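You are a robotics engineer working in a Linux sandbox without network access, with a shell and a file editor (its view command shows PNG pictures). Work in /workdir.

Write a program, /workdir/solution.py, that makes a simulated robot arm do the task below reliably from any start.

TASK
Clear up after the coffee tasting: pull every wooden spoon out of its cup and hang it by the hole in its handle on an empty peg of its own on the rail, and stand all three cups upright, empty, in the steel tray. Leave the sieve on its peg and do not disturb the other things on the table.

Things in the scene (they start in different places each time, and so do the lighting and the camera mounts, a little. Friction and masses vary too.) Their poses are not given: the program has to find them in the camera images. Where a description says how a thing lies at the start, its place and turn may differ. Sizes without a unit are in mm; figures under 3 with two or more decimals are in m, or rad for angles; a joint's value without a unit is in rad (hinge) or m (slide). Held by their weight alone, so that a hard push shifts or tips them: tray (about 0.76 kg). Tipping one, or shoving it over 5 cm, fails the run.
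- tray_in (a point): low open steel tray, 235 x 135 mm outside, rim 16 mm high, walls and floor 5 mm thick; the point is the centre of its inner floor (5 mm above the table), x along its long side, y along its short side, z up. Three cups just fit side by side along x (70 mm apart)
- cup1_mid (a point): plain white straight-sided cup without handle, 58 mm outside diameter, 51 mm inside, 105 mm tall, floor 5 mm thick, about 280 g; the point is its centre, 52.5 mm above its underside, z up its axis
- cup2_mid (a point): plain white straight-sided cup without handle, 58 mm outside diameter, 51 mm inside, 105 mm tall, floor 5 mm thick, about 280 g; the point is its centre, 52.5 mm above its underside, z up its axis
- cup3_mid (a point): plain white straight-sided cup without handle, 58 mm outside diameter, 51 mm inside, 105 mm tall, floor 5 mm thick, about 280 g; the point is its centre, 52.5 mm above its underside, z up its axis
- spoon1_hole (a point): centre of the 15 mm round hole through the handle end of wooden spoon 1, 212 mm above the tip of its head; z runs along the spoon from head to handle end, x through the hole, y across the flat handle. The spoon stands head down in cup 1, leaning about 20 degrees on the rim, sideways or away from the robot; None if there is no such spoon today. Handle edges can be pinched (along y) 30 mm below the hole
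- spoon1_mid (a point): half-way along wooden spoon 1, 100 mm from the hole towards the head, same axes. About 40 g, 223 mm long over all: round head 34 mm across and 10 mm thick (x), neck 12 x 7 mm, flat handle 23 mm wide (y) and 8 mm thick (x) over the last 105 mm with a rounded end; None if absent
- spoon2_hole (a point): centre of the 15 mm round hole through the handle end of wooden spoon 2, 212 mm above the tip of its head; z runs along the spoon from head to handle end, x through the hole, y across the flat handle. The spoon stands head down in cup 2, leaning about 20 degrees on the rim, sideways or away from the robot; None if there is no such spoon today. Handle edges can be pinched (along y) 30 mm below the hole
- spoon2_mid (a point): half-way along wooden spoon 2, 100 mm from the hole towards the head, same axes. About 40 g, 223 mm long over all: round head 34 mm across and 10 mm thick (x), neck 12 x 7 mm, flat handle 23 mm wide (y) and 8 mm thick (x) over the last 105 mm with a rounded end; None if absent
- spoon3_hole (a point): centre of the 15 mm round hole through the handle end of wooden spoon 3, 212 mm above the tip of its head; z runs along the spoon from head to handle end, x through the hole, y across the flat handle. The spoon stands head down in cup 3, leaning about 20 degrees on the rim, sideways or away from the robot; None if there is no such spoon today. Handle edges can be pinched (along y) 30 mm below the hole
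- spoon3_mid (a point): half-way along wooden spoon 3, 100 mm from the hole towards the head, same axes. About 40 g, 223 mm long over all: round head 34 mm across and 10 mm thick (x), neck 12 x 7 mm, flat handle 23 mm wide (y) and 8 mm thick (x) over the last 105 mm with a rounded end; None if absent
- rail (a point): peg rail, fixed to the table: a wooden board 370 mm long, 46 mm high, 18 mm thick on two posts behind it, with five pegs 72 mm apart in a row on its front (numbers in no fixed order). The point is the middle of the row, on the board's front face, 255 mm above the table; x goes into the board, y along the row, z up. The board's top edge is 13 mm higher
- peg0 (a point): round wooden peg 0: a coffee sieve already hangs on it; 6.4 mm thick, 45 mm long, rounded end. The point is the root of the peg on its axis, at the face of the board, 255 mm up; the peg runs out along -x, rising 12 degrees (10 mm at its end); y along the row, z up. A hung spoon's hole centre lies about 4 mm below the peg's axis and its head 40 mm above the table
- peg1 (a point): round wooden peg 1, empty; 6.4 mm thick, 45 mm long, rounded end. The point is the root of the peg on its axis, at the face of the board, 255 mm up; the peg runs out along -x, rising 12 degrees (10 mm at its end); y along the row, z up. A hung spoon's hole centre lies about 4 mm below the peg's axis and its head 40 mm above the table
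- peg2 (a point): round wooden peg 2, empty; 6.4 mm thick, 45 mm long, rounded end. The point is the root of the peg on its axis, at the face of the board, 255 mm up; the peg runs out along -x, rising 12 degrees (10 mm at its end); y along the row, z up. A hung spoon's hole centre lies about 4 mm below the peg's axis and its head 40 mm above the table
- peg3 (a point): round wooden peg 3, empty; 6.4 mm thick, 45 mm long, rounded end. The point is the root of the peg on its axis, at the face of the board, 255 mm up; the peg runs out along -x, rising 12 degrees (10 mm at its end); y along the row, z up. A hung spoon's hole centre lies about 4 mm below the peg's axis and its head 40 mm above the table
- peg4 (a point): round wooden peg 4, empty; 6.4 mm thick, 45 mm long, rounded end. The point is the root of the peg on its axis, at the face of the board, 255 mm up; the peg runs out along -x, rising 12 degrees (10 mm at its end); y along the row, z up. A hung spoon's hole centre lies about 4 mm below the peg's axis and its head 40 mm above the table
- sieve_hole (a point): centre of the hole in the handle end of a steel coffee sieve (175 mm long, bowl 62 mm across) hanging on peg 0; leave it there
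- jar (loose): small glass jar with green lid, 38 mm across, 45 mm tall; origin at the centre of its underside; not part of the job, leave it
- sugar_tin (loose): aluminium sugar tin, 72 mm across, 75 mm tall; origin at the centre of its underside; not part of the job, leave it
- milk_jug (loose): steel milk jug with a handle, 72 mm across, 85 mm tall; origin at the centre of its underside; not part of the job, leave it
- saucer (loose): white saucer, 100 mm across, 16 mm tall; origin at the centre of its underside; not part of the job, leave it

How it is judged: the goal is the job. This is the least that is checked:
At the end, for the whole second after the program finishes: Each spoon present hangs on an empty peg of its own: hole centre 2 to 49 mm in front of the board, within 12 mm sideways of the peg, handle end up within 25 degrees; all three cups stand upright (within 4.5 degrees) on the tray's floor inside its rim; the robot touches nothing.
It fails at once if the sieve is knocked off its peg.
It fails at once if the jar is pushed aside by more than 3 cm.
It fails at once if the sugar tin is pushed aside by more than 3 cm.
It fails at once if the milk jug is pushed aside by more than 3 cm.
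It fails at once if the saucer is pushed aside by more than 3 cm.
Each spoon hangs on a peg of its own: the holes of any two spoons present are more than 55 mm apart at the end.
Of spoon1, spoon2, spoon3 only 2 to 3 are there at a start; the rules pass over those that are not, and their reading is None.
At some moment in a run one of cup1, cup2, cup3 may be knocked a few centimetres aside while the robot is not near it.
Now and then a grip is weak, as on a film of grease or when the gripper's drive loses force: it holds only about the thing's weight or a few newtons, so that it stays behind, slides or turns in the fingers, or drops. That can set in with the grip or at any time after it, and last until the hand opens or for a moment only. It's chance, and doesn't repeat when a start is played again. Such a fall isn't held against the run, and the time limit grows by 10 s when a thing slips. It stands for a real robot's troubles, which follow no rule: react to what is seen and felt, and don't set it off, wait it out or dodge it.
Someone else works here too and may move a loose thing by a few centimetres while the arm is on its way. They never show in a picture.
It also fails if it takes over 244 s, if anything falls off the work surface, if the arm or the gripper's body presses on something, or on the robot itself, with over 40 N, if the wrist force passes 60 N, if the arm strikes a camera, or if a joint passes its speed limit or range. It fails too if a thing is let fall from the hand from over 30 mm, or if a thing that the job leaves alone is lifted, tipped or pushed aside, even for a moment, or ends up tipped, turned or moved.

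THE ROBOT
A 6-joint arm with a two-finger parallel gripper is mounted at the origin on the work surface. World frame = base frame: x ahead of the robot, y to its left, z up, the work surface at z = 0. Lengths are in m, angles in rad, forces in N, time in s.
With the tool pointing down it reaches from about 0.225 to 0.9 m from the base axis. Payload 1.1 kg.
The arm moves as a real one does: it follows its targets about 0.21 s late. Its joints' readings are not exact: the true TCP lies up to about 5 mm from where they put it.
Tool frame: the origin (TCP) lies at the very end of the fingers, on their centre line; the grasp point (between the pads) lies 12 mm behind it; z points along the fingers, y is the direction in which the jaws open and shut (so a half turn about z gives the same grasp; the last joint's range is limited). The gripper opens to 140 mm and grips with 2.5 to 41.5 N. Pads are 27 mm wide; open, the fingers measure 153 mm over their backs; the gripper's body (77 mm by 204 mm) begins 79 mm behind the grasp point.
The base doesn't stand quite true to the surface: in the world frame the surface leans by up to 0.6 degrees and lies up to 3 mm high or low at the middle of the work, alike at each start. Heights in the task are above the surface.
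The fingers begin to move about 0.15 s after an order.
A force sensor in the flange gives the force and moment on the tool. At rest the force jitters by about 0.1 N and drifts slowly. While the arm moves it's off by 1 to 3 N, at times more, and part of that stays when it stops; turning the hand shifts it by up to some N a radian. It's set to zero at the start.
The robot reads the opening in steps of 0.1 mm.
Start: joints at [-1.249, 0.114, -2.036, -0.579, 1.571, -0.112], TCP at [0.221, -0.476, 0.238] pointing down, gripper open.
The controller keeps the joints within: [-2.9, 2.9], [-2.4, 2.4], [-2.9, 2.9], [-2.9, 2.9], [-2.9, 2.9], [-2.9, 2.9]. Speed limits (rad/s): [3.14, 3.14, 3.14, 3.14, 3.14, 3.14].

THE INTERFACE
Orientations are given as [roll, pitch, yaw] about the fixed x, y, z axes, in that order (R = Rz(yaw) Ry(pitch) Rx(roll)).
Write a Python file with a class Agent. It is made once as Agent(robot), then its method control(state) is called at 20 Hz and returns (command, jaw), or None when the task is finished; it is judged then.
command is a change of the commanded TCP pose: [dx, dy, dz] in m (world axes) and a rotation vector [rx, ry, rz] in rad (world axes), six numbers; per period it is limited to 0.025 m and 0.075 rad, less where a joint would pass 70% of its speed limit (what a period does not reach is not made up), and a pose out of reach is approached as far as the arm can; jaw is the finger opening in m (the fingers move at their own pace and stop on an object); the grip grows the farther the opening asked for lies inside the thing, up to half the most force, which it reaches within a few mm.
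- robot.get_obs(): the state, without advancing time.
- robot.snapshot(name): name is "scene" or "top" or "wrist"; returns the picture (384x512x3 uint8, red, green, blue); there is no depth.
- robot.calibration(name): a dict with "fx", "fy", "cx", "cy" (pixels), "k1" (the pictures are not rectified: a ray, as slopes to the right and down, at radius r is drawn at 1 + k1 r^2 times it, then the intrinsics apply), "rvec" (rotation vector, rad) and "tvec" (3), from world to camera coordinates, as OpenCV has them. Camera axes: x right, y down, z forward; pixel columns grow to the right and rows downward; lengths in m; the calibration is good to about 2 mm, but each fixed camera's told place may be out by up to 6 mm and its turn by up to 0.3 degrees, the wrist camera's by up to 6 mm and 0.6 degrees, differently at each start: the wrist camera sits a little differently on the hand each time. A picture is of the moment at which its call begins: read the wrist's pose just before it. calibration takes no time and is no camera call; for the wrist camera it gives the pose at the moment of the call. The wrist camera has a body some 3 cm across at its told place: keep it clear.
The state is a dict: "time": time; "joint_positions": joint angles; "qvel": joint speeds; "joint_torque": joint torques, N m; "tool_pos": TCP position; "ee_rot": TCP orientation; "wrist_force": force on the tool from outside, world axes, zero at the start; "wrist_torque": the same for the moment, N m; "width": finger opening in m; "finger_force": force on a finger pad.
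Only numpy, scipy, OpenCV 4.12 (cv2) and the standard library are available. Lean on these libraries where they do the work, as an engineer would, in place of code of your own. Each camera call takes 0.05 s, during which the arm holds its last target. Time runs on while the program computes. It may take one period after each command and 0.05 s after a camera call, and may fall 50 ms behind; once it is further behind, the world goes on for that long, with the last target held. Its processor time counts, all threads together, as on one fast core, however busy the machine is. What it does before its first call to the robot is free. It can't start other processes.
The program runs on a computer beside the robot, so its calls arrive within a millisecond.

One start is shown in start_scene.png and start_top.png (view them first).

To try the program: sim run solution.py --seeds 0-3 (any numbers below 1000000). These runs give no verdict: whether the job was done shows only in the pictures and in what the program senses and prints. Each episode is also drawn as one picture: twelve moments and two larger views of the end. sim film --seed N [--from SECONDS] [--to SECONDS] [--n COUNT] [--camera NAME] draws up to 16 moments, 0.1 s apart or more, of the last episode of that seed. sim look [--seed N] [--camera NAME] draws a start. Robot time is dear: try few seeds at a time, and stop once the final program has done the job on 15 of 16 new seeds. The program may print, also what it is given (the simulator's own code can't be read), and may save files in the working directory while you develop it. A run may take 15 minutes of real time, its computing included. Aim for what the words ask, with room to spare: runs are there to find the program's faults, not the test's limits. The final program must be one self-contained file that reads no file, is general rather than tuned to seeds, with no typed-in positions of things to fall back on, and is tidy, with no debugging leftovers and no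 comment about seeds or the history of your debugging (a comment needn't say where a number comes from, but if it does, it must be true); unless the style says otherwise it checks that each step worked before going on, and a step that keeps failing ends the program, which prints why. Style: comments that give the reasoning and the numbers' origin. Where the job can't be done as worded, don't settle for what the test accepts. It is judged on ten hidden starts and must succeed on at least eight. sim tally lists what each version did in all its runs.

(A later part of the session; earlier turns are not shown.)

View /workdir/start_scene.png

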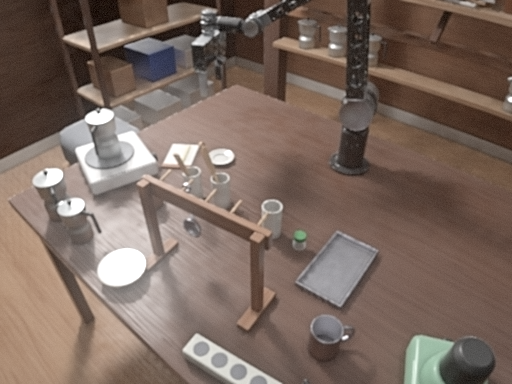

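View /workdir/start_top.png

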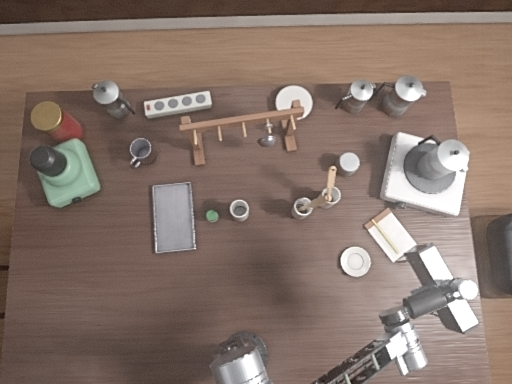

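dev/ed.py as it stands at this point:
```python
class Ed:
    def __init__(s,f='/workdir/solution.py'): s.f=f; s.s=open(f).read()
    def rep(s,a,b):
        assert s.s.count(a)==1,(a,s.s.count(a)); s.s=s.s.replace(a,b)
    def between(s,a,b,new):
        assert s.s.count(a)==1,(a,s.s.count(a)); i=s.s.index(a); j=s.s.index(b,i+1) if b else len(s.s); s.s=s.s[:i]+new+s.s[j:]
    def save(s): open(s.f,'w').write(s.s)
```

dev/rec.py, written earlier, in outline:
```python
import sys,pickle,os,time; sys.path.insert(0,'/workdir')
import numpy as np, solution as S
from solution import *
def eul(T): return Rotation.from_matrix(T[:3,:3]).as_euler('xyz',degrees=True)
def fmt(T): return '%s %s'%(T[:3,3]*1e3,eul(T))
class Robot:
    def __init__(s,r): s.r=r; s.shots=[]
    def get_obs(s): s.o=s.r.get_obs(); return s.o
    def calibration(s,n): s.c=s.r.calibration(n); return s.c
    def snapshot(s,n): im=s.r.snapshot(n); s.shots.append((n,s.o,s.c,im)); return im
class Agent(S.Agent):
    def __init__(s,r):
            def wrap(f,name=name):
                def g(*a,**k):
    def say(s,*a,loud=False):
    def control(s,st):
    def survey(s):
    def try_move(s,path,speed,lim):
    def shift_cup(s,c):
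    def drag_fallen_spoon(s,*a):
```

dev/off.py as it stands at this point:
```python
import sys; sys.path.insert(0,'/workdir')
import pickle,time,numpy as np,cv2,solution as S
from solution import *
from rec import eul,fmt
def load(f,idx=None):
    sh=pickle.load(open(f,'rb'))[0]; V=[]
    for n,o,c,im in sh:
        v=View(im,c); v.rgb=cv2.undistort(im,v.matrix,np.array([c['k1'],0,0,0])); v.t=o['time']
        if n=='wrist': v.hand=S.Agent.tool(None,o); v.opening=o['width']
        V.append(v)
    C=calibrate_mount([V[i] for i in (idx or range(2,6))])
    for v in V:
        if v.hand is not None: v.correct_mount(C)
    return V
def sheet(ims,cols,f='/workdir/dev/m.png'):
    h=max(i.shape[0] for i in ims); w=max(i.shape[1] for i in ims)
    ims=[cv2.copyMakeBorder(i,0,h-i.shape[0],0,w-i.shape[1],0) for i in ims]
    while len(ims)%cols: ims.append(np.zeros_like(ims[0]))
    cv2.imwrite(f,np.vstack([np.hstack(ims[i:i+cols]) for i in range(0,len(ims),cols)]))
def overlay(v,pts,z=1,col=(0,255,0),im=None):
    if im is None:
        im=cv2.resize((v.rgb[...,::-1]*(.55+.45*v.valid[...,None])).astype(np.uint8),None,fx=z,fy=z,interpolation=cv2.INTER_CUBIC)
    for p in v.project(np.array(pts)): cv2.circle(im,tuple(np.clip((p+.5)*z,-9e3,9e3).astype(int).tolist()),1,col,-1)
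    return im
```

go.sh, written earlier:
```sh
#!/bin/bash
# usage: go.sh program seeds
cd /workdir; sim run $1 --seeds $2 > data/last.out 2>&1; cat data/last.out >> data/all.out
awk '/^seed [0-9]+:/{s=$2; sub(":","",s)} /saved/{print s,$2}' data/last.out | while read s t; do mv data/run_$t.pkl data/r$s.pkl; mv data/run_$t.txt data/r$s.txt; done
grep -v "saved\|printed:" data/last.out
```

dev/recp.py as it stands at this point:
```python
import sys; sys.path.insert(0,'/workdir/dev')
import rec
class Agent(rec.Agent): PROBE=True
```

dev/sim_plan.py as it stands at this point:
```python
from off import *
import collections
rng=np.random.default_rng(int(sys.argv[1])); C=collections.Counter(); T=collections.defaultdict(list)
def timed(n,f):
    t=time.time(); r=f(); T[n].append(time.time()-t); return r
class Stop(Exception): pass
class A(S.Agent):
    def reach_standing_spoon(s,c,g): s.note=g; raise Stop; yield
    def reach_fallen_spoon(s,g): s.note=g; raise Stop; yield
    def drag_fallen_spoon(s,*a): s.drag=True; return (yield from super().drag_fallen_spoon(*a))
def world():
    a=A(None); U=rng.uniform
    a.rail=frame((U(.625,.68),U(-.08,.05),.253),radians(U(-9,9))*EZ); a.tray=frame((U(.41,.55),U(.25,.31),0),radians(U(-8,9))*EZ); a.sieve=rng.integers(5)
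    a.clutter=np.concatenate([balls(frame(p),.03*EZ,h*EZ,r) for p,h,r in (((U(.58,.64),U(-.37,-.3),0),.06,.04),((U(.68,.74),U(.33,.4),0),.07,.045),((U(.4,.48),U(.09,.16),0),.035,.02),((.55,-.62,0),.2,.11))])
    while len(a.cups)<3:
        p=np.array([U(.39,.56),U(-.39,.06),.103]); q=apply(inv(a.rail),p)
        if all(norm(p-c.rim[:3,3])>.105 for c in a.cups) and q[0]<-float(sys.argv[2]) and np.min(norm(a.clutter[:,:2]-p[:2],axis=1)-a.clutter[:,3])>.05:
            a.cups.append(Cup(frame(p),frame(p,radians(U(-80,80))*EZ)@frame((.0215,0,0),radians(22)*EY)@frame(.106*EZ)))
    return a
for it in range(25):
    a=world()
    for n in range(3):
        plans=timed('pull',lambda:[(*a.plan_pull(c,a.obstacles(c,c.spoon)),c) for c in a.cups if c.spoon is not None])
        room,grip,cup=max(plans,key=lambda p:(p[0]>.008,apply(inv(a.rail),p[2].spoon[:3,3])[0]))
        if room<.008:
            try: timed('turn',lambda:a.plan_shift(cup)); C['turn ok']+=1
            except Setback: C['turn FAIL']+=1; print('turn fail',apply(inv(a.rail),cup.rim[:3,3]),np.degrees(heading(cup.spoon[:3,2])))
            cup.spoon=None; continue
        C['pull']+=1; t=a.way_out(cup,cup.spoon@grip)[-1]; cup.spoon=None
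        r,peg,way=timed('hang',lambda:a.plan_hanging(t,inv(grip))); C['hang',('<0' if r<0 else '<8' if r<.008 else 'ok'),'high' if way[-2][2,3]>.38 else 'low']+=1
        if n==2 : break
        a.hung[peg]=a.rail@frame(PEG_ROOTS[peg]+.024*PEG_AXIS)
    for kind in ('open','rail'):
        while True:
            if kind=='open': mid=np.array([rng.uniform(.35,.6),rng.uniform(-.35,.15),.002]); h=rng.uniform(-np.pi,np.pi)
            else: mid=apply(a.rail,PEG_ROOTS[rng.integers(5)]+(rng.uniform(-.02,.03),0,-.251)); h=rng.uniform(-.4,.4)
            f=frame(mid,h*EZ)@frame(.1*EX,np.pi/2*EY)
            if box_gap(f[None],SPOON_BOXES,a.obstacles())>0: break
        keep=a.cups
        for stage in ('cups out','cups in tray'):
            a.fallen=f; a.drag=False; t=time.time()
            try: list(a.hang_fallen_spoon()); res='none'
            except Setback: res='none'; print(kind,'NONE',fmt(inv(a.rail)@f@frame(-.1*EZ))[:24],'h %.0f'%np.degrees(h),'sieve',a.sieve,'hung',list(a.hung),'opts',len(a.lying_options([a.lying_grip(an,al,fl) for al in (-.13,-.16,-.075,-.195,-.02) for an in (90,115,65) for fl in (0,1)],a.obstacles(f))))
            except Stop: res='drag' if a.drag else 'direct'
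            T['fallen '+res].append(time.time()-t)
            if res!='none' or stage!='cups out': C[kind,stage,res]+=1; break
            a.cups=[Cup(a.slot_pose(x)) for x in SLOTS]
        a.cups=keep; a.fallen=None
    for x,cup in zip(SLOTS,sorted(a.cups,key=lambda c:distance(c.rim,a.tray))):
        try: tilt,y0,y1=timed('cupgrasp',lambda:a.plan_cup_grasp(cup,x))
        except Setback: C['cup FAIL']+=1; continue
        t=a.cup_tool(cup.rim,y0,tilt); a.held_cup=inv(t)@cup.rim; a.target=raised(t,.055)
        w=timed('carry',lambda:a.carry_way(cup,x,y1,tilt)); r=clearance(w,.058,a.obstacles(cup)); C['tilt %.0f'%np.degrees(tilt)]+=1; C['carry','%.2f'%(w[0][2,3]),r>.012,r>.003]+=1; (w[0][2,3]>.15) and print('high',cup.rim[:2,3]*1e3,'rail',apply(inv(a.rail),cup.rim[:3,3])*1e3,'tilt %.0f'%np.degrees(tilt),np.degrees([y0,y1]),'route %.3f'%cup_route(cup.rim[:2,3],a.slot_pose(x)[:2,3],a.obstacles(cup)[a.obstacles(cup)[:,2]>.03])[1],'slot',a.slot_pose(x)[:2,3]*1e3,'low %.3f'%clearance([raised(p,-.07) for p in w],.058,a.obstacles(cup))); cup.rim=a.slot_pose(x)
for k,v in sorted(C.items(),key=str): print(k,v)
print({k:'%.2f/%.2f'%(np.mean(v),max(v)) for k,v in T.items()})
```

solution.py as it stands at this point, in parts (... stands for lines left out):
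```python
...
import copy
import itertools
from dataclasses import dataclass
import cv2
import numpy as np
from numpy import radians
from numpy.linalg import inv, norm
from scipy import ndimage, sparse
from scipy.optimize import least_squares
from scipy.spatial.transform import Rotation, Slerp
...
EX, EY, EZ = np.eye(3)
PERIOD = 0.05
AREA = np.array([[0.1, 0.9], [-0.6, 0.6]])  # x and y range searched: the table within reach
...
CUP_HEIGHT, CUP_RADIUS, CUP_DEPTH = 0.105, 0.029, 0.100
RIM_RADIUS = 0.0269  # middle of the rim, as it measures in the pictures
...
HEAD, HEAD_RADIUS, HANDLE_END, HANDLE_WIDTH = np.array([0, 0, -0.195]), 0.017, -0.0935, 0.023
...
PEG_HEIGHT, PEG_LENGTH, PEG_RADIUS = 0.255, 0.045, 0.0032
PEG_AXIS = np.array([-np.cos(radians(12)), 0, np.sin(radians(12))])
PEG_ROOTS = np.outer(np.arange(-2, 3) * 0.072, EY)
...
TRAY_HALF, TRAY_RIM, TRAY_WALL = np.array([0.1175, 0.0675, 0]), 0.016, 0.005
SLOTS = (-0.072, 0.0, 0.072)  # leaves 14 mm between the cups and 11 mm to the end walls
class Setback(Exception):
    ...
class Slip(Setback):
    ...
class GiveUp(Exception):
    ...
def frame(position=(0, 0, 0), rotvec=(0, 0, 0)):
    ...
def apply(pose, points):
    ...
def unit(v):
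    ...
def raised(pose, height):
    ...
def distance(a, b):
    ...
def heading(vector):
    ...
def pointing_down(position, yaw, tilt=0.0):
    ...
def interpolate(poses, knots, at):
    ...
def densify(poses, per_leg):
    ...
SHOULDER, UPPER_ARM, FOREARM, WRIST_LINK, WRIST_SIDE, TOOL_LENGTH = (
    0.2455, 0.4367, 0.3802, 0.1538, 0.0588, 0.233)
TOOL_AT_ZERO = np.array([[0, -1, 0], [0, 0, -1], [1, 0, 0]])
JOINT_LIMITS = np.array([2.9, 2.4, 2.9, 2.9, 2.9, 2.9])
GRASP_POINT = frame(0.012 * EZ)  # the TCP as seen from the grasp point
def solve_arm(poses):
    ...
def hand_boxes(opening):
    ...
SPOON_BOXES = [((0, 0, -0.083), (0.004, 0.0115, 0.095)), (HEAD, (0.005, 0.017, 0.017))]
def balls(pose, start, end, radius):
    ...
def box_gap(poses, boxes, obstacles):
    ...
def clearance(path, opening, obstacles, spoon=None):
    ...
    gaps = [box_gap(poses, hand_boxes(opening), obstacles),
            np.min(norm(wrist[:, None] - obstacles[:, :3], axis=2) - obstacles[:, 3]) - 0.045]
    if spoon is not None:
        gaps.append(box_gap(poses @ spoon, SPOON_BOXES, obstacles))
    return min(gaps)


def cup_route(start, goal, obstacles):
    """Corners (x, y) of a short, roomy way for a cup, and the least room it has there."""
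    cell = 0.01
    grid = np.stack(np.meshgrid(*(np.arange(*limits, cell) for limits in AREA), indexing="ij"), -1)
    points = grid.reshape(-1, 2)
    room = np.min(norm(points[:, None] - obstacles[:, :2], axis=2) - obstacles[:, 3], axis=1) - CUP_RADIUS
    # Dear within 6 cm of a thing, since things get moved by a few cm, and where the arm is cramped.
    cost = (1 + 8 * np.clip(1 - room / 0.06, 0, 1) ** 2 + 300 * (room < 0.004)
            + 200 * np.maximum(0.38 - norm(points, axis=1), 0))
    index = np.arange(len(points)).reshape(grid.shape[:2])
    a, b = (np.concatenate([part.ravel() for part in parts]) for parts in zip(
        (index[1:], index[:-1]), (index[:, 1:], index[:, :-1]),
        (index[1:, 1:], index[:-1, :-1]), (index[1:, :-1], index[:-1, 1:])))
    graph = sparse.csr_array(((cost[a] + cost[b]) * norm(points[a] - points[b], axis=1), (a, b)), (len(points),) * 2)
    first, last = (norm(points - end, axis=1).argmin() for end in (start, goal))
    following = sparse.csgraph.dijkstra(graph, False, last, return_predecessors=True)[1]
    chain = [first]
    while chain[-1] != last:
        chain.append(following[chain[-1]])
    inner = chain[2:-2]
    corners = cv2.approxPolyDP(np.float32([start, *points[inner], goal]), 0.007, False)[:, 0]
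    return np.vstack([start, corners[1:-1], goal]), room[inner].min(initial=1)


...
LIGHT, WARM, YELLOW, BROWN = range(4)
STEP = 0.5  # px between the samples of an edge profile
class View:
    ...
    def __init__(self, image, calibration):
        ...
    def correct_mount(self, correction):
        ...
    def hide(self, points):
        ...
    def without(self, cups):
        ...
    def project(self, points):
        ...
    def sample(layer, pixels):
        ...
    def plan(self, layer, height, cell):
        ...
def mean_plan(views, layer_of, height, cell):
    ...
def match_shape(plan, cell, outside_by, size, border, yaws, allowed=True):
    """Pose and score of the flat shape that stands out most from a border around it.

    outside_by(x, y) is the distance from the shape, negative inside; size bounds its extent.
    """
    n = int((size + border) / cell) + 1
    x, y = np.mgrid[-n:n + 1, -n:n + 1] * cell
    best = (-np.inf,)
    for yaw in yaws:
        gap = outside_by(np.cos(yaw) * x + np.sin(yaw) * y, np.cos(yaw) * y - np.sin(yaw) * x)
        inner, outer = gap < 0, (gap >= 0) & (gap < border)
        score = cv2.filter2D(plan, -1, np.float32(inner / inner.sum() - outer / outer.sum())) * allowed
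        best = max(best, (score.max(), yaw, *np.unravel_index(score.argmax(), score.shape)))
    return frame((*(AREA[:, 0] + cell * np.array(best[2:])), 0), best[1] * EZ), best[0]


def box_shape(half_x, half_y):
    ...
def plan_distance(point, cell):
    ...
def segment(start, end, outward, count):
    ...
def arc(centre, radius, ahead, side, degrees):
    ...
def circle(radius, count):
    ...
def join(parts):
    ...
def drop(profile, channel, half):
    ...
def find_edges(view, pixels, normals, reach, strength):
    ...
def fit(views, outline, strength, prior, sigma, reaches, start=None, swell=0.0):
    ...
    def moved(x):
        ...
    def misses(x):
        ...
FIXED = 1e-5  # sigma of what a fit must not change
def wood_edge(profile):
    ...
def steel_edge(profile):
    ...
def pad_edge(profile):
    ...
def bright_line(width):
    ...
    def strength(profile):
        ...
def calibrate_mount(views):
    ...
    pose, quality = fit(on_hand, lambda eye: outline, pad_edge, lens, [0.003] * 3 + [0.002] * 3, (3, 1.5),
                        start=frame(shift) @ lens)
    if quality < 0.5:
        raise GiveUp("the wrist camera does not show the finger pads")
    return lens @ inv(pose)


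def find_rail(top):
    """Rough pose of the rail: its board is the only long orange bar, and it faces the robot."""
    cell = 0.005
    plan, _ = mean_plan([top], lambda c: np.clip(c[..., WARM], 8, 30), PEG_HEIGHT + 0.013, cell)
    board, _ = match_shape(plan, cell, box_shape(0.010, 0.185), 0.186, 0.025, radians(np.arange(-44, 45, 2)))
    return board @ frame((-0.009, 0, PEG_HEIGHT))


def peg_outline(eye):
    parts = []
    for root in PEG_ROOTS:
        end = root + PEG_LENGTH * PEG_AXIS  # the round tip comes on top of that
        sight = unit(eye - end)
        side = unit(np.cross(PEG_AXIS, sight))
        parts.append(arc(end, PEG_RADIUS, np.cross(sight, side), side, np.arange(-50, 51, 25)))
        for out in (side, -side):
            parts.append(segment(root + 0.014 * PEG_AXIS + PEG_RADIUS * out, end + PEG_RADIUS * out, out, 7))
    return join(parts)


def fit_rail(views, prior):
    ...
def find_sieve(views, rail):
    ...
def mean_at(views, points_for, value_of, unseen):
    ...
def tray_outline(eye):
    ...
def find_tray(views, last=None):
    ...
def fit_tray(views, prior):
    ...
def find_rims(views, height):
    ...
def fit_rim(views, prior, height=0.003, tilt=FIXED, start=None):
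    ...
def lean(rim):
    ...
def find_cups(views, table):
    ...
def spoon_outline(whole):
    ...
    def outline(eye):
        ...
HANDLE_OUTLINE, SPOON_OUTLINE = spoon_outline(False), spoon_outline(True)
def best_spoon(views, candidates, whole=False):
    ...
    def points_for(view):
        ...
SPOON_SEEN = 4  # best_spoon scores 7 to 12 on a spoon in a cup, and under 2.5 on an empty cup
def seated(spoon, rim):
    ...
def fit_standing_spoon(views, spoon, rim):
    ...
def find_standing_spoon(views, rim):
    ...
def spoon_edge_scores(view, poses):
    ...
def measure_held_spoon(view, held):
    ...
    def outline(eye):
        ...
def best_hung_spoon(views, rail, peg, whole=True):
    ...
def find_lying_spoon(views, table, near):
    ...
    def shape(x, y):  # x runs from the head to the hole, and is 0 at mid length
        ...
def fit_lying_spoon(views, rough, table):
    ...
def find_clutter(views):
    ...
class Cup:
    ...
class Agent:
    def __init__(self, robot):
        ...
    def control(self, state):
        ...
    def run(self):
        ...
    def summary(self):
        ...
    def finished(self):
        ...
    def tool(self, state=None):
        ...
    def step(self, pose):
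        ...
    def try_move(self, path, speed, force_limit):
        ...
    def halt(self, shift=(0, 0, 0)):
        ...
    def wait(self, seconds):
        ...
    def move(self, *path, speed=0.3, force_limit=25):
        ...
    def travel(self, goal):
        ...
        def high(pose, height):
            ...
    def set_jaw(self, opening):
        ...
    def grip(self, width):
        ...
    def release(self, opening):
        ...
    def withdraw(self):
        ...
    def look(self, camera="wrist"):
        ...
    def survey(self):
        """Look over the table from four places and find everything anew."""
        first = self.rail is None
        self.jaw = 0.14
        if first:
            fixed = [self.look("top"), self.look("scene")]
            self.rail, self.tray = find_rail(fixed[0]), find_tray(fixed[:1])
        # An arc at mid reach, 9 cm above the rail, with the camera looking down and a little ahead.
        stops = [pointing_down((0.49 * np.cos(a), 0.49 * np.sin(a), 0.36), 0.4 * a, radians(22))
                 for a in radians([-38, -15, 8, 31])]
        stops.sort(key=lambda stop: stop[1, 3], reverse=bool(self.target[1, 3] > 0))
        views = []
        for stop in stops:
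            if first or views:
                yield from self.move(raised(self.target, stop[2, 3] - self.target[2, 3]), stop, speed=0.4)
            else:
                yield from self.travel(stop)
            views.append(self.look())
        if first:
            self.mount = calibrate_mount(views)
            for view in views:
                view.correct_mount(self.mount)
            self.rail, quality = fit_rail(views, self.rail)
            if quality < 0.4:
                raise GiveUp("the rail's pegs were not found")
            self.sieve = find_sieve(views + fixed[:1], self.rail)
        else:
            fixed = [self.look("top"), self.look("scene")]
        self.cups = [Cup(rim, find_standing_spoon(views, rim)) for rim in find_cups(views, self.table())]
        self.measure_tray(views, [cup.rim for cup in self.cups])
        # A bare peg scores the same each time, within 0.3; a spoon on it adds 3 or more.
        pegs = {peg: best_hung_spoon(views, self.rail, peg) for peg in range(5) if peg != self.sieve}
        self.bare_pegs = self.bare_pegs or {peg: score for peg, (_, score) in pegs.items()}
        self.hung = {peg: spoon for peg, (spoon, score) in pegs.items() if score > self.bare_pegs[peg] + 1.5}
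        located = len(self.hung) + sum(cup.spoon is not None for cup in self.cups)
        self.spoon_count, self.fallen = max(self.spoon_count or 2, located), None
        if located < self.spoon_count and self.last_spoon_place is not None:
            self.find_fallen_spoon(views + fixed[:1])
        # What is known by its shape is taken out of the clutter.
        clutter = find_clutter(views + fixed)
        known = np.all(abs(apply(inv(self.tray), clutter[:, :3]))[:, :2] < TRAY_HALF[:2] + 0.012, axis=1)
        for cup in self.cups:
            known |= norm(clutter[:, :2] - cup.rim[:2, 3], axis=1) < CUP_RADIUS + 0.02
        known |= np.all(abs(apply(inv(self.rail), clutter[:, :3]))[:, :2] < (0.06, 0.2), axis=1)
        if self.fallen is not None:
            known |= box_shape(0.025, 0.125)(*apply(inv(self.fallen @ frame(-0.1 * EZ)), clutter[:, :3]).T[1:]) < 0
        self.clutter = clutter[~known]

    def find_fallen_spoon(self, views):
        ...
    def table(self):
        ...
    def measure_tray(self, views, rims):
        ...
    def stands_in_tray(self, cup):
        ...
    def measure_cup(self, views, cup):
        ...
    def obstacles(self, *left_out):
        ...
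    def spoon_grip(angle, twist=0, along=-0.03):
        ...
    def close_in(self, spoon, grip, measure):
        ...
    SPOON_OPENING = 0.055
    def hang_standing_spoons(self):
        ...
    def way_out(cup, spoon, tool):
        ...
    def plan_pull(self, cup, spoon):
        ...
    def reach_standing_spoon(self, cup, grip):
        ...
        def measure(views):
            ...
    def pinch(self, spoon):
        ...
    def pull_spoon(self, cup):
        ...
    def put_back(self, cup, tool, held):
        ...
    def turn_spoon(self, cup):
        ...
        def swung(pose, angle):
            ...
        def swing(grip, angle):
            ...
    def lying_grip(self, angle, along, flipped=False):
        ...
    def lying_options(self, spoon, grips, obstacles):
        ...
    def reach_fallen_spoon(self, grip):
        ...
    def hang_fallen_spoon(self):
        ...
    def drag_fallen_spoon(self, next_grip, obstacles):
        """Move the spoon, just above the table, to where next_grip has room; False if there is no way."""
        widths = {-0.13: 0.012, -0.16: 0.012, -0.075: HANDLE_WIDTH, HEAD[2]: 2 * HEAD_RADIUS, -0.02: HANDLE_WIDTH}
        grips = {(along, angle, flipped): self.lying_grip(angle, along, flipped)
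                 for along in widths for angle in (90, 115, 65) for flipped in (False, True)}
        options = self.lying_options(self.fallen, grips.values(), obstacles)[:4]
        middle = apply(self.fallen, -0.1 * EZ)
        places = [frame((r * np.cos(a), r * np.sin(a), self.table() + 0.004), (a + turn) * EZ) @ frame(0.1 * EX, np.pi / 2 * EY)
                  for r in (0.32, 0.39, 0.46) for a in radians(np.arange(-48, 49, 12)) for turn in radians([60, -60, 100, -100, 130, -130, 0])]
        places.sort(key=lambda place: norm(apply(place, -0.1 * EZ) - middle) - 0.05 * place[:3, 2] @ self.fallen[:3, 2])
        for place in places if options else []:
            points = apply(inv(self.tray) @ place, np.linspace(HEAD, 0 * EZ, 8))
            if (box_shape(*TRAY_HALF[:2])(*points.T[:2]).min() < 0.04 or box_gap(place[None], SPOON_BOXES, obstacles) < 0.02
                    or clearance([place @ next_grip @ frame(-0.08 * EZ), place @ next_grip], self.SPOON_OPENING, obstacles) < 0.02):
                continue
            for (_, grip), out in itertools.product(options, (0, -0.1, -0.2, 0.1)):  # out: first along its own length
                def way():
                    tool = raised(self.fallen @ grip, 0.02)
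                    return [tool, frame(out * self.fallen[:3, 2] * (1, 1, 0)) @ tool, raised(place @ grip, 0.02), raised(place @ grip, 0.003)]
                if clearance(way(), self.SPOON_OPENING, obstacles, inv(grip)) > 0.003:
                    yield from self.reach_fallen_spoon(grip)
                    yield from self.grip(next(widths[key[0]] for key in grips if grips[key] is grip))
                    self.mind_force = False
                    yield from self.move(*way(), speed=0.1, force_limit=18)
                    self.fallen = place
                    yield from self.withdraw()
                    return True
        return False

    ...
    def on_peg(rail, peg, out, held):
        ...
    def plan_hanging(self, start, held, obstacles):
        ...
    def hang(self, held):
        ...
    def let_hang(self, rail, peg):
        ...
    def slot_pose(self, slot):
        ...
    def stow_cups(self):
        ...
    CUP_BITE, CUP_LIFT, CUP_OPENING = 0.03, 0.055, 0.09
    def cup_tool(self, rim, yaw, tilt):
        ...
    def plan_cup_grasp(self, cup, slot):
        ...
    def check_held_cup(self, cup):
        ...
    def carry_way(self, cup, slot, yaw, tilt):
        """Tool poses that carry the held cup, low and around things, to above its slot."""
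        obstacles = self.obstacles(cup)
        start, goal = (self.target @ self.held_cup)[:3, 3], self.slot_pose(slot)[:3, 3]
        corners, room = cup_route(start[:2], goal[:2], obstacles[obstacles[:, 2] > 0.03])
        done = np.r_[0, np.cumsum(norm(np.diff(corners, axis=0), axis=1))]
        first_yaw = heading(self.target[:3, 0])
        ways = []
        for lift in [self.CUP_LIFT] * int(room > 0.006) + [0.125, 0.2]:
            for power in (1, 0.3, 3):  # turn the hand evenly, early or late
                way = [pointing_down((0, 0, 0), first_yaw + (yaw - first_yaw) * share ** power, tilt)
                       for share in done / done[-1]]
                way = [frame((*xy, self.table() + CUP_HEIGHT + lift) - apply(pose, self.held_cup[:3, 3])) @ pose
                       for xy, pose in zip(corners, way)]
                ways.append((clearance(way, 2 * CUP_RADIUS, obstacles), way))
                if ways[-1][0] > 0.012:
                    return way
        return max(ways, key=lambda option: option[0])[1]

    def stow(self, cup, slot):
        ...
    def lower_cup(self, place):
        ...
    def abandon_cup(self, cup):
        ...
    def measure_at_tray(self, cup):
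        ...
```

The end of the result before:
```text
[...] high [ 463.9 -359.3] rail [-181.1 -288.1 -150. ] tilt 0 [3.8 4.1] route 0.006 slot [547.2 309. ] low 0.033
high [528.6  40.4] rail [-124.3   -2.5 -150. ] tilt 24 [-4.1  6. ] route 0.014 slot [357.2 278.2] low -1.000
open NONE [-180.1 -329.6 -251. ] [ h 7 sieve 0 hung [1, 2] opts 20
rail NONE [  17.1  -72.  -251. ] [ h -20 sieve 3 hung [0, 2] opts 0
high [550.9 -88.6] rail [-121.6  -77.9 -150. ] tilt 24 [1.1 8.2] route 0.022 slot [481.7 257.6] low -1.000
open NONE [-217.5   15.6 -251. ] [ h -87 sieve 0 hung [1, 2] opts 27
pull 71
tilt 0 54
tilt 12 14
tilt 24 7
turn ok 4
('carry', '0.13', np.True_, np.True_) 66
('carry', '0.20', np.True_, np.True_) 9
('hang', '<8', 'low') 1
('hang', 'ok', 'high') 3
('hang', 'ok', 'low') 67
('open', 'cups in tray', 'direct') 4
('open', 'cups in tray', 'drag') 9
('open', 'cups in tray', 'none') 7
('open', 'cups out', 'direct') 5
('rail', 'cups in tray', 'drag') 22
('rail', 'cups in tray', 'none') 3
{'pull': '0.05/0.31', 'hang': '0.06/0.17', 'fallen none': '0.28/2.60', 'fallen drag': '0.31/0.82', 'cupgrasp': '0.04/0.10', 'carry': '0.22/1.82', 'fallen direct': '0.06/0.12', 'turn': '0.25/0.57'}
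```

```bash
cd /workdir && python3 - <<'E'
import sys,re; sys.path.insert(0,'dev')
from ed import Ed
e=Ed()
e.rep('''def cup_route(start, goal, obstacles):
    """Corners (x, y) of a short, roomy way for a cup, and the least room it has there."""''','''def cup_route(start, goal, obstacles, tilt):
    """Corners (x, y) of a short, roomy way for a cup in a tilted hand, and the least room it has there."""''')
e.between("    hand_room = gaps[","    index = np.arange(len(points))",'''    # Body and camera pass at the rail's height.  A tilt takes them back, and the wrist nearer the base.
    hand_room = gaps[:, obstacles[:, 2] > 0.19].min(axis=1) - 0.11 + 0.12 * np.sin(tilt)
    arm_room = norm(points, axis=1) - 0.3 - TOOL_LENGTH * np.sin(tilt)
    # Dear within 6 cm of a thing, since things get moved by a few cm.
    cost = (1 + 8 * np.clip(1 - room / 0.06, 0, 1) ** 2 + 40 * (room < 0.015) + 500 * (room < 0.007)
            + 500 * (np.maximum(0.03 - hand_room, 0) + np.maximum(0.03 - arm_room, 0)))
''')
e.rep("obstacles[obstacles[:, 2] > 0.03])","obstacles[obstacles[:, 2] > 0.03], tilt)")
e.rep('''        for place in itertools.islice(open_places, 20):
''','''        enough = min(0.003, box_gap(raised(self.fallen, 0.02)[None], SPOON_BOXES, obstacles) - 0.002)  # it may touch things
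        for place in itertools.islice(open_places, 20):
''')
e.rep("inv(grip)) > 0.003:\n                    return grip, width","inv(grip)) > enough:\n                    return grip, width")
e.save()
E
cd dev; sed -i 's/a.obstacles(cup)\[:,2\]>.03\])/a.obstacles(cup)[:,2]>.03],tilt)/' sim_plan.py
for i in 1 4; do python3 -W ignore sim_plan.py $i .115 > /tmp/p$i.txt 2>&1 & done; wait; cat /tmp/p[14].txt | grep -v "^tilt"
cat > drop.py <<'E'
# development wrapper: lets go of the first spoon on its way, to try the recovery
import sys; sys.path.insert(0,'/workdir/dev')
import rec
from rec import *
class Agent(rec.Agent):
    n=None; done=False
    def hang(s,held):
        if not s.done: s.done=True; s.n=int(3+(abs(s.tray[0,3])*1e5)%70)
        yield from super().hang(held)
    def control(s,st):
        r=super().control(st)
        if s.n is not None and r is not None:
            s.n-=1
            if s.n==0: s.say('LET GO at',fmt(s.tool()),loud=True)
            if -4<s.n<=0: r=(r[0],0.028)
        return r
E
cd ..; dev/go.sh dev/drop.py 0,6,7,8
```

```text
high [ 432.7 -356.2] rail [-219.4 -379.5 -150. ] tilt 24 [  1.9 -21.8] route 0.019 slot [594.8 285.5] low 0.001
open NONE [-110.5  133.  -251. ] [ h -9 sieve 1 hung [0, 2] opts 0
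rail NONE [  21.  -72. -251.] [18. h -12 sieve 3 hung [2, 0] opts 0
pull 73
turn ok 2
('carry', '0.13', np.True_, np.True_) 74
('carry', '0.27', np.True_, np.True_) 1
('hang', '<8', 'low') 2
('hang', 'ok', 'high') 5
('hang', 'ok', 'low') 66
('open', 'cups in tray', 'direct') 6
('open', 'cups in tray', 'drag') 16
('open', 'cups in tray', 'none') 1
('open', 'cups out', 'direct') 2
('rail', 'cups in tray', 'drag') 24
('rail', 'cups in tray', 'none') 1
{'pull': '0.04/0.18', 'hang': '0.06/0.19', 'fallen none': '0.04/0.84', 'fallen drag': '0.29/0.58', 'cupgrasp': '0.05/0.11', 'carry': '0.12/0.34', 'turn': '0.08/0.09', 'fallen direct': '0.06/0.09'}
rail NONE [  26.2    0.  -251. ] [ h 20 sieve 0 hung [1, 2] opts 0
rail NONE [  24.7   72.  -251. ] [ h 18 sieve 1 hung [0, 3] opts 0
open NONE [ -71.2    8.6 -251. ] [ h -109 sieve 0 hung [1, 3] opts 0
open NONE [ -91.5  -17.4 -251. ] [ h 97 sieve 2 hung [1, 0] opts 0
high [ 535.  -353.9] rail [-121.9 -401.5 -150. ] tilt 24 [-3.1 -3. ] route 0.023 slot [600.8 256. ] low 0.001
rail NONE [  17.1  -72.  -251. ] [ h -20 sieve 3 hung [0, 2] opts 0
pull 71
turn ok 4
('carry', '0.13', np.False_, np.True_) 1
('carry', '0.13', np.True_, np.True_) 73
('carry', '0.27', np.True_, np.True_) 1
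('hang', '<8', 'low') 1
('hang', 'ok', 'high') 3
('hang', 'ok', 'low') 67
('open', 'cups in tray', 'direct') 4
('open', 'cups in tray', 'drag') 14
('open', 'cups in tray', 'none') 2
('open', 'cups out', 'direct') 5
('rail', 'cups in tray', 'drag') 22
('rail', 'cups in tray', 'none') 3
{'pull': '0.05/0.21', 'hang': '0.07/0.15', 'fallen none': '0.07/0.67', 'fallen drag': '0.31/0.70', 'cupgrasp': '0.05/0.20', 'carry': '0.15/0.39', 'fallen direct': '0.06/0.07', 'turn': '0.26/0.60'}
seed 0: ran (126.81 s, 15.51 s of it while the program computed)
  peaks (forces smoothed over 0.04 s; joint_speed as a share of its limit): {'wrist_N': 6.46, 'joint_speed': 0.54}; upsets: ['cup1 knocked at 52.1 s']
    /workdir/dev/rec.py:20: UserWarning: Gimbal lock detected. Setting third angle to zero since it is not possible to uniquely determine all angles.
      r=f(*a,**k); s.say(name,fmt(r[0]),'q %.2f'%r[1]); return r
    5.9 #5 survey: sieve 3 hung [] cups [([481, -127, 103], None), ([489, -323, 101], 68), ([524, 34, 103], 72)] clutter 1114 in tray [] fallen None
    15.5 #9 LET GO at [ 578.2 -223.2  308.7] [175.9 -46.2   1.6]
    15.6 #9 FORCE DROP 3.3 s after grip, z 300
    16 s: the thing slipped out of the fingers
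    22.7 #15 survey: sieve 3 hung [] cups [([489, -322, 101], None), ([481, -127, 103], None), ([524, 34, 103], 72)] clutter 1095 in tray [] fallen ('[ 802.2 -233.6   -0.4] [167.1  87.3 155.1]', -12)
    85.5 #44 survey: sieve 3 hung [4] cups [([616, 255, 108], None), ([544, 249, 108], None), ([468, 246, 108], None)] clutter 1117 in tray [[72.0, -0.0, 107.0], [-0.0, 1.0, 107.0], [-77.0, 5.0, 107.0]] fallen ('[ 802.5 -233.4    0.2] [164.4  87.7 152.5]', -11)
    85.5 #44 DRAG
    86 s: the fallen spoon is out of the hand's reach
    93.4 #50 survey: sieve 3 hung [4] cups [([616, 255, 107], None), ([544, 249, 108], None), ([468, 247, 108], None)] clutter 1090 in tray [[73.0, -0.0, 106.0], [-0.0, 0.0, 107.0], [-76.0, 4.0, 107.0]] fallen ('[ 801.9 -234.    -1.7] [168.3  86.4 156. ]', -12)
    93.4 #50 DRAG
    93 s: the fallen spoon is out of the hand's reach
    100.9 #56 survey: sieve 3 hung [4] cups [([616, 255, 108], None), ([544, 249, 108], None), ([468, 246, 108], None)] clutter 1108 in tray [[73.0, -1.0, 106.0], [-0.0, 0.0, 107.0], [-76.0, 4.0, 107.0]] fallen ('[ 802.3 -233.8   -1.7] [170.8  86.7 158.7]', -12)
    100.9 #56 DRAG
    101 s: the fallen spoon is out of the hand's reach
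    108.5 #62 survey: sieve 3 hung [4] cups [([616, 255, 107], None), ([544, 249, 108], None), ([468, 247, 108], None)] clutter 1089 in tray [[73.0, -0.0, 106.0], [-0.0, 0.0, 107.0], [-76.0, 4.0, 107.0]] fallen ('[ 802.3 -233.8   -1.3] [170.4  86.8 158.3]', -12)
    108.5 #62 DRAG
    109 s: the fallen spoon is out of the hand's reach
    116.2 #68 survey: sieve 3 hung [4] cups [([616, 255, 108], None), ([544, 249, 108], None), ([468, 246, 108], None)] clutter 1113 in tray [[72.0, -1.0, 107.0], [-0.0, 0.0, 107.0], [-76.0, 4.0, 107.0]] fallen ('[ 802.  -234.    -1.7] [166.5  86.5 154.3]', -12)
    116.2 #68 DRAG
    116 s: the fallen spoon is out of the hand's reach
    123.9 #74 survey: sieve 3 hung [4] cups [([616, 255, 107], None), ([544, 249, 108], None), ([468, 247, 108], None)] clutter 1087 in tray [[72.0, -0.0, 107.0], [-0.0, -0.0, 107.0], [-76.0, 4.0, 107.0]] fallen ('[ 802.3 -233.6   -0.1] [162.8  87.6 150.8]', -11)
    Stopped after 124 s: five tries in a row have brought no progress; 1 of 2 spoons hang, 3 cups stand, 3 of them in the tray.
seed 6: ran (118.2 s, 7.05 s of it while the program computed)
  peaks (forces smoothed over 0.04 s; joint_speed as a share of its limit): {'wrist_N': 7.59, 'joint_speed': 0.54}; upsets: ['cup1 knocked at 17.7 s']
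    5.9 #5 survey: sieve 0 hung [] cups [([459, -179, 103], 60), ([401, -284, 101], 53), ([513, -5, 103], -35)] clutter 1077 in tray [] fallen None
    14.3 #9 LET GO at [573.  -43.6 290.6] [-175.5  -32.9  -26.2]
    14.5 #9 FORCE DROP 2.3 s after grip, z 296
    15 s: the thing slipped out of the fingers
    21.5 #15 survey: sieve 0 hung [] cups [([459, -179, 103], 60), ([401, -284, 101], 54), ([525, 39, 102], -61)] clutter 1067 in tray [] fallen None
    116.3 #60 survey: sieve 0 hung [1, 2, 3] cups [([635, 281, 106], None), ([493, 252, 107], None), ([565, 266, 107], None)] clutter 1101 in tray [[73.0, 0.0, 106.0], [-72.0, -0.0, 107.0], [1.0, -0.0, 107.0]] fallen None
    Done after 116 s: 3 of 3 spoons hang, 3 cups stand, 3 of them in the tray.
seed 7: ran (7.42 s, 0.62 s of it while the program computed)
  peaks (forces smoothed over 0.04 s; joint_speed as a share of its limit): {'wrist_N': 2.06, 'joint_speed': 0.28}
    Stopped after 6 s: the rail's pegs were not found.
seed 8: ran (7.47 s, 0.72 s of it while the program computed)
  peaks (forces smoothed over 0.04 s; joint_speed as a share of its limit): {'wrist_N': 2.05, 'joint_speed': 0.28}
    Stopped after 6 s: the rail's pegs were not found.
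seed 0 drawn, picture: /workdir/pics/film_33_0.png
seed 6 drawn, picture: /workdir/pics/film_33_6.png
seed 7 drawn, picture: /workdir/pics/film_33_7.png
seed 8 drawn, picture: /workdir/pics/film_33_8.png
4 run
```

```bash
cd /workdir/dev; cat ../data/r7.txt ../data/r8.txt | grep rail; cat > t7.py <<'E'
from off import *
ims=[]
for k in (7,8):
    V=load(f'../data/r{k}.pkl'); r0=find_rail(V[0]); r,q=fit_rail(V[2:6],r0); print(fmt(r0),fmt(r),q)
    for i in (0,3,4):
        pts=peg_outline(np.array([-.2,0,.3]))[0]
        ims.append(overlay(V[i],apply(r,pts),1,(0,0,255),overlay(V[i],apply(r0,pts),1)))
sheet(ims,3)
E
python3 t7.py
```

View /workdir/dev/m.png

```text
5.9 #5 fit_rail [691.  580.3 255. ] [ 0.  0. -2.] q 0.00
5.9 #5 fit_rail [689.9 552.8 255. ] [-0.   0.  -6.1] q 0.02
[691.  580.3 255. ] [ 0.  0. -2.] [691.  580.3 255. ] [ 0.  0. -2.] 0.0
[691.  550.9 255. ] [ 0.  0. -6.] [689.9 552.8 255. ] [-0.   0.  -6.1] 0.018409418
```

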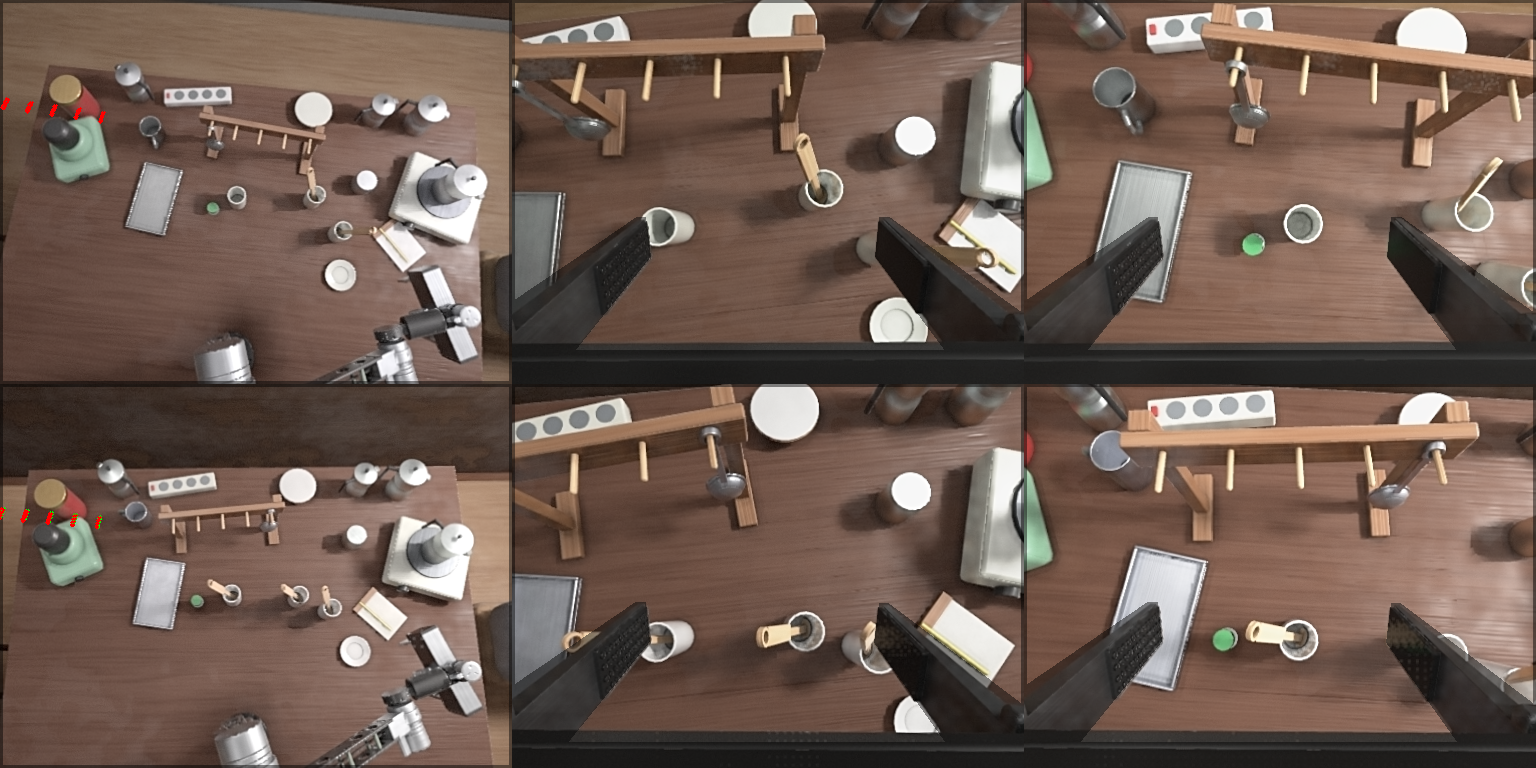

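```bash
cd /workdir && python3 - <<'E'
import sys,re; sys.path.insert(0,'dev')
from ed import Ed
e=Ed()
e.rep('''        score = cv2.filter2D(plan, -1, np.float32(inner / inner.sum() - outer / outer.sum())) * allowed
''','''        kernel = np.float32(inner / inner.sum() - outer / outer.sum())
        score = cv2.filter2D(plan, -1, kernel, borderType=cv2.BORDER_CONSTANT) * allowed
''')
e.between("def find_rail(","def peg_outline",'''def find_rail(views):
    """Rough pose of the rail, which faces the robot: a comb of five yellow pegs."""
    cell = 0.003

    def comb(x, y):
        return box_shape(0.018, 0.004)(x + 0.028, y - np.clip(np.round(y / 0.072), -2, 2) * 0.072)

    height = PEG_HEIGHT + 0.006
    plan, _ = mean_plan(views, lambda c: np.clip(c[..., YELLOW], 0, 12), height, cell)
    return raised(match_shape(plan, cell, comb, 0.156, 0.012, radians(np.arange(-30, 31, 1.5)))[0], PEG_HEIGHT)


''')
e.rep('''        if first:
            fixed = [self.look("top"), self.look("scene")]
            self.rail, self.tray = find_rail(fixed[0]), find_tray(fixed[:1])
''','''        fixed = [self.look("top"), self.look("scene")]
''')
e.rep('''            self.rail, quality = fit_rail(views, self.rail)
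            if quality < 0.4:
                raise GiveUp("the rail's pegs were not found")
            self.sieve = find_sieve(views + fixed[:1], self.rail)
        else:
            fixed = [self.look("top"), self.look("scene")]
''','''            self.rail, quality = fit_rail(views, find_rail(views + fixed[:1]))
            if quality < 0.4:
                raise GiveUp("the rail's pegs were not found")
            self.sieve, self.tray = find_sieve(views + fixed[:1], self.rail), find_tray(views + fixed[:1])
''')
e.save()
E
cd dev; cat > t8.py <<'E'
from off import *
ms=S.match_shape
def g(plan,cell,*a):
    t=time.time(); p,s=ms(plan,cell,*a); t=time.time()-t
    p2,s2=ms(plan,cell,*a[:4],plan_distance(p[:3,3],cell)>.05); print('   %s %.2f | second %s %.2f  (%.2fs)'%(fmt(p),s,p2[:2,3]*1e3,s2,t)); return p,s
S.match_shape=g
for k in sys.argv[1:]:
    V=load(f'../data/r{k}.pkl'); W=V[2:6]; print(k)
    r,q=fit_rail(W,find_rail(W+V[:1])); t,qt=fit_tray(W,find_tray(W+V[:1])); print('   ->',fmt(r),'%.2f'%q,fmt(t),'%.2f'%qt)
E
python3 t8.py 0 1 2 3 4 5 6 7 8
```

View /workdir/pics/film_33_0.png

```text
0
   [679. -81.   0.] [ 0.   0.  -7.5] 4.93 | second [688.  -9.] 4.01  (1.64s)
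   [550. 250.   0.] [0. 0. 6.] 1.73 | second [500. 245.] 1.09  (0.97s)
   -> [680.8 -81.3 251.3] [-0.2  0.  -8.4] 0.87 [547.6 249.7   0.3] [0.  0.  5.5] 0.99
1
   [631.  48.   0.] [0.  0.  7.5] 5.42 | second [640. -24.] 4.33  (1.41s)
   [440. 280.   0.] [0. 0. 6.] 1.68 | second [ 585. -565.] 1.05  (0.92s)
   -> [630.5  46.8 252.8] [ 0.1 -0.   7.5] 0.97 [440.5 277.8   2.1] [-0.   0.   6.3] 1.00
2
   [628. -51.   0.] [ 0.  0. -6.] 5.39 | second [640.  18.] 4.33  (1.54s)
   [525. 245.   0.] [ 0.  0. 10.] 1.71 | second [575. 255.] 1.09  (0.98s)
   -> [630.1 -53.  252.3] [-0.2 -0.  -7. ] 0.95 [524.6 246.5   0.6] [0.  0.  8.8] 1.00
3
   [646.  -6.   0.] [0.  0.  1.5] 6.35 | second [646. -78.] 5.17  (1.69s)
   [460. 300.   0.] [0. 0. 2.] 1.78 | second [510. 305.] 1.10  (0.93s)
   -> [646.4  -5.6 252.4] [-0.2 -0.   1.5] 0.90 [460.1 301.2   0. ] [0.  0.  2.8] 1.00
4
   [667. -21.   0.] [ 0.   0.  -7.5] 5.62 | second [676.  51.] 4.86  (1.62s)
   [440. 305.   0.] [0. 0. 2.] 1.72 | second [490. 310.] 1.07  (1.01s)
   -> [670.1 -21.4 250.8] [-0.2 -0.  -7.5] 0.86 [440.  306.1   0. ] [-0.   0.   2.1] 1.00
5
   [661.   9.   0.] [ 0.  0. -3.] 5.46 | second [658. -63.] 4.43  (1.63s)
   [420. 270.   0.] [ 0.  0. -6.] 1.79 | second [370. 275.] 1.13  (0.96s)
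   -> [662.5   7.2 252.7] [-0.2 -0.  -4. ] 0.96 [419.3 270.    0.1] [-0.   0.  -6.1] 1.00
6
   [652. -87.   0.] [ 0.   0.  -1.5] 5.09 | second [655. -15.] 4.05  (1.57s)
   [565. 265.   0.] [ 0.  0. 10.] 1.77 | second [515. 255.] 1.09  (1.00s)
   -> [656.3 -87.9 251.4] [-0.2 -0.  -2.1] 0.93 [563.2 266.   -0.5] [-0.   0.  10.6] 1.00
7
   [667. -27.   0.] [ 0.   0.  -4.5] 5.85 | second [661. -99.] 4.85  (1.63s)
   [480. 310.   0.] [ 0.  0. -6.] 1.72 | second [430. 315.] 1.08  (0.99s)
   -> [667.  -27.9 250.8] [-0.3 -0.  -4.6] 0.91 [477.6 311.1  -1. ] [ 0.  -0.  -6.7] 0.96
8
   [664.  54.   0.] [0. 0. 6.] 5.90 | second [670. -18.] 4.73  (1.67s)
   [475. 285.   0.] [  0.   0. -10.] 1.73 | second [425. 295.] 1.11  (0.93s)
   -> [664.7  53.  251.3] [-0.  0.  5.] 0.93 [473.5 286.6  -0.3] [-0.   0.  -9.5] 0.99
```

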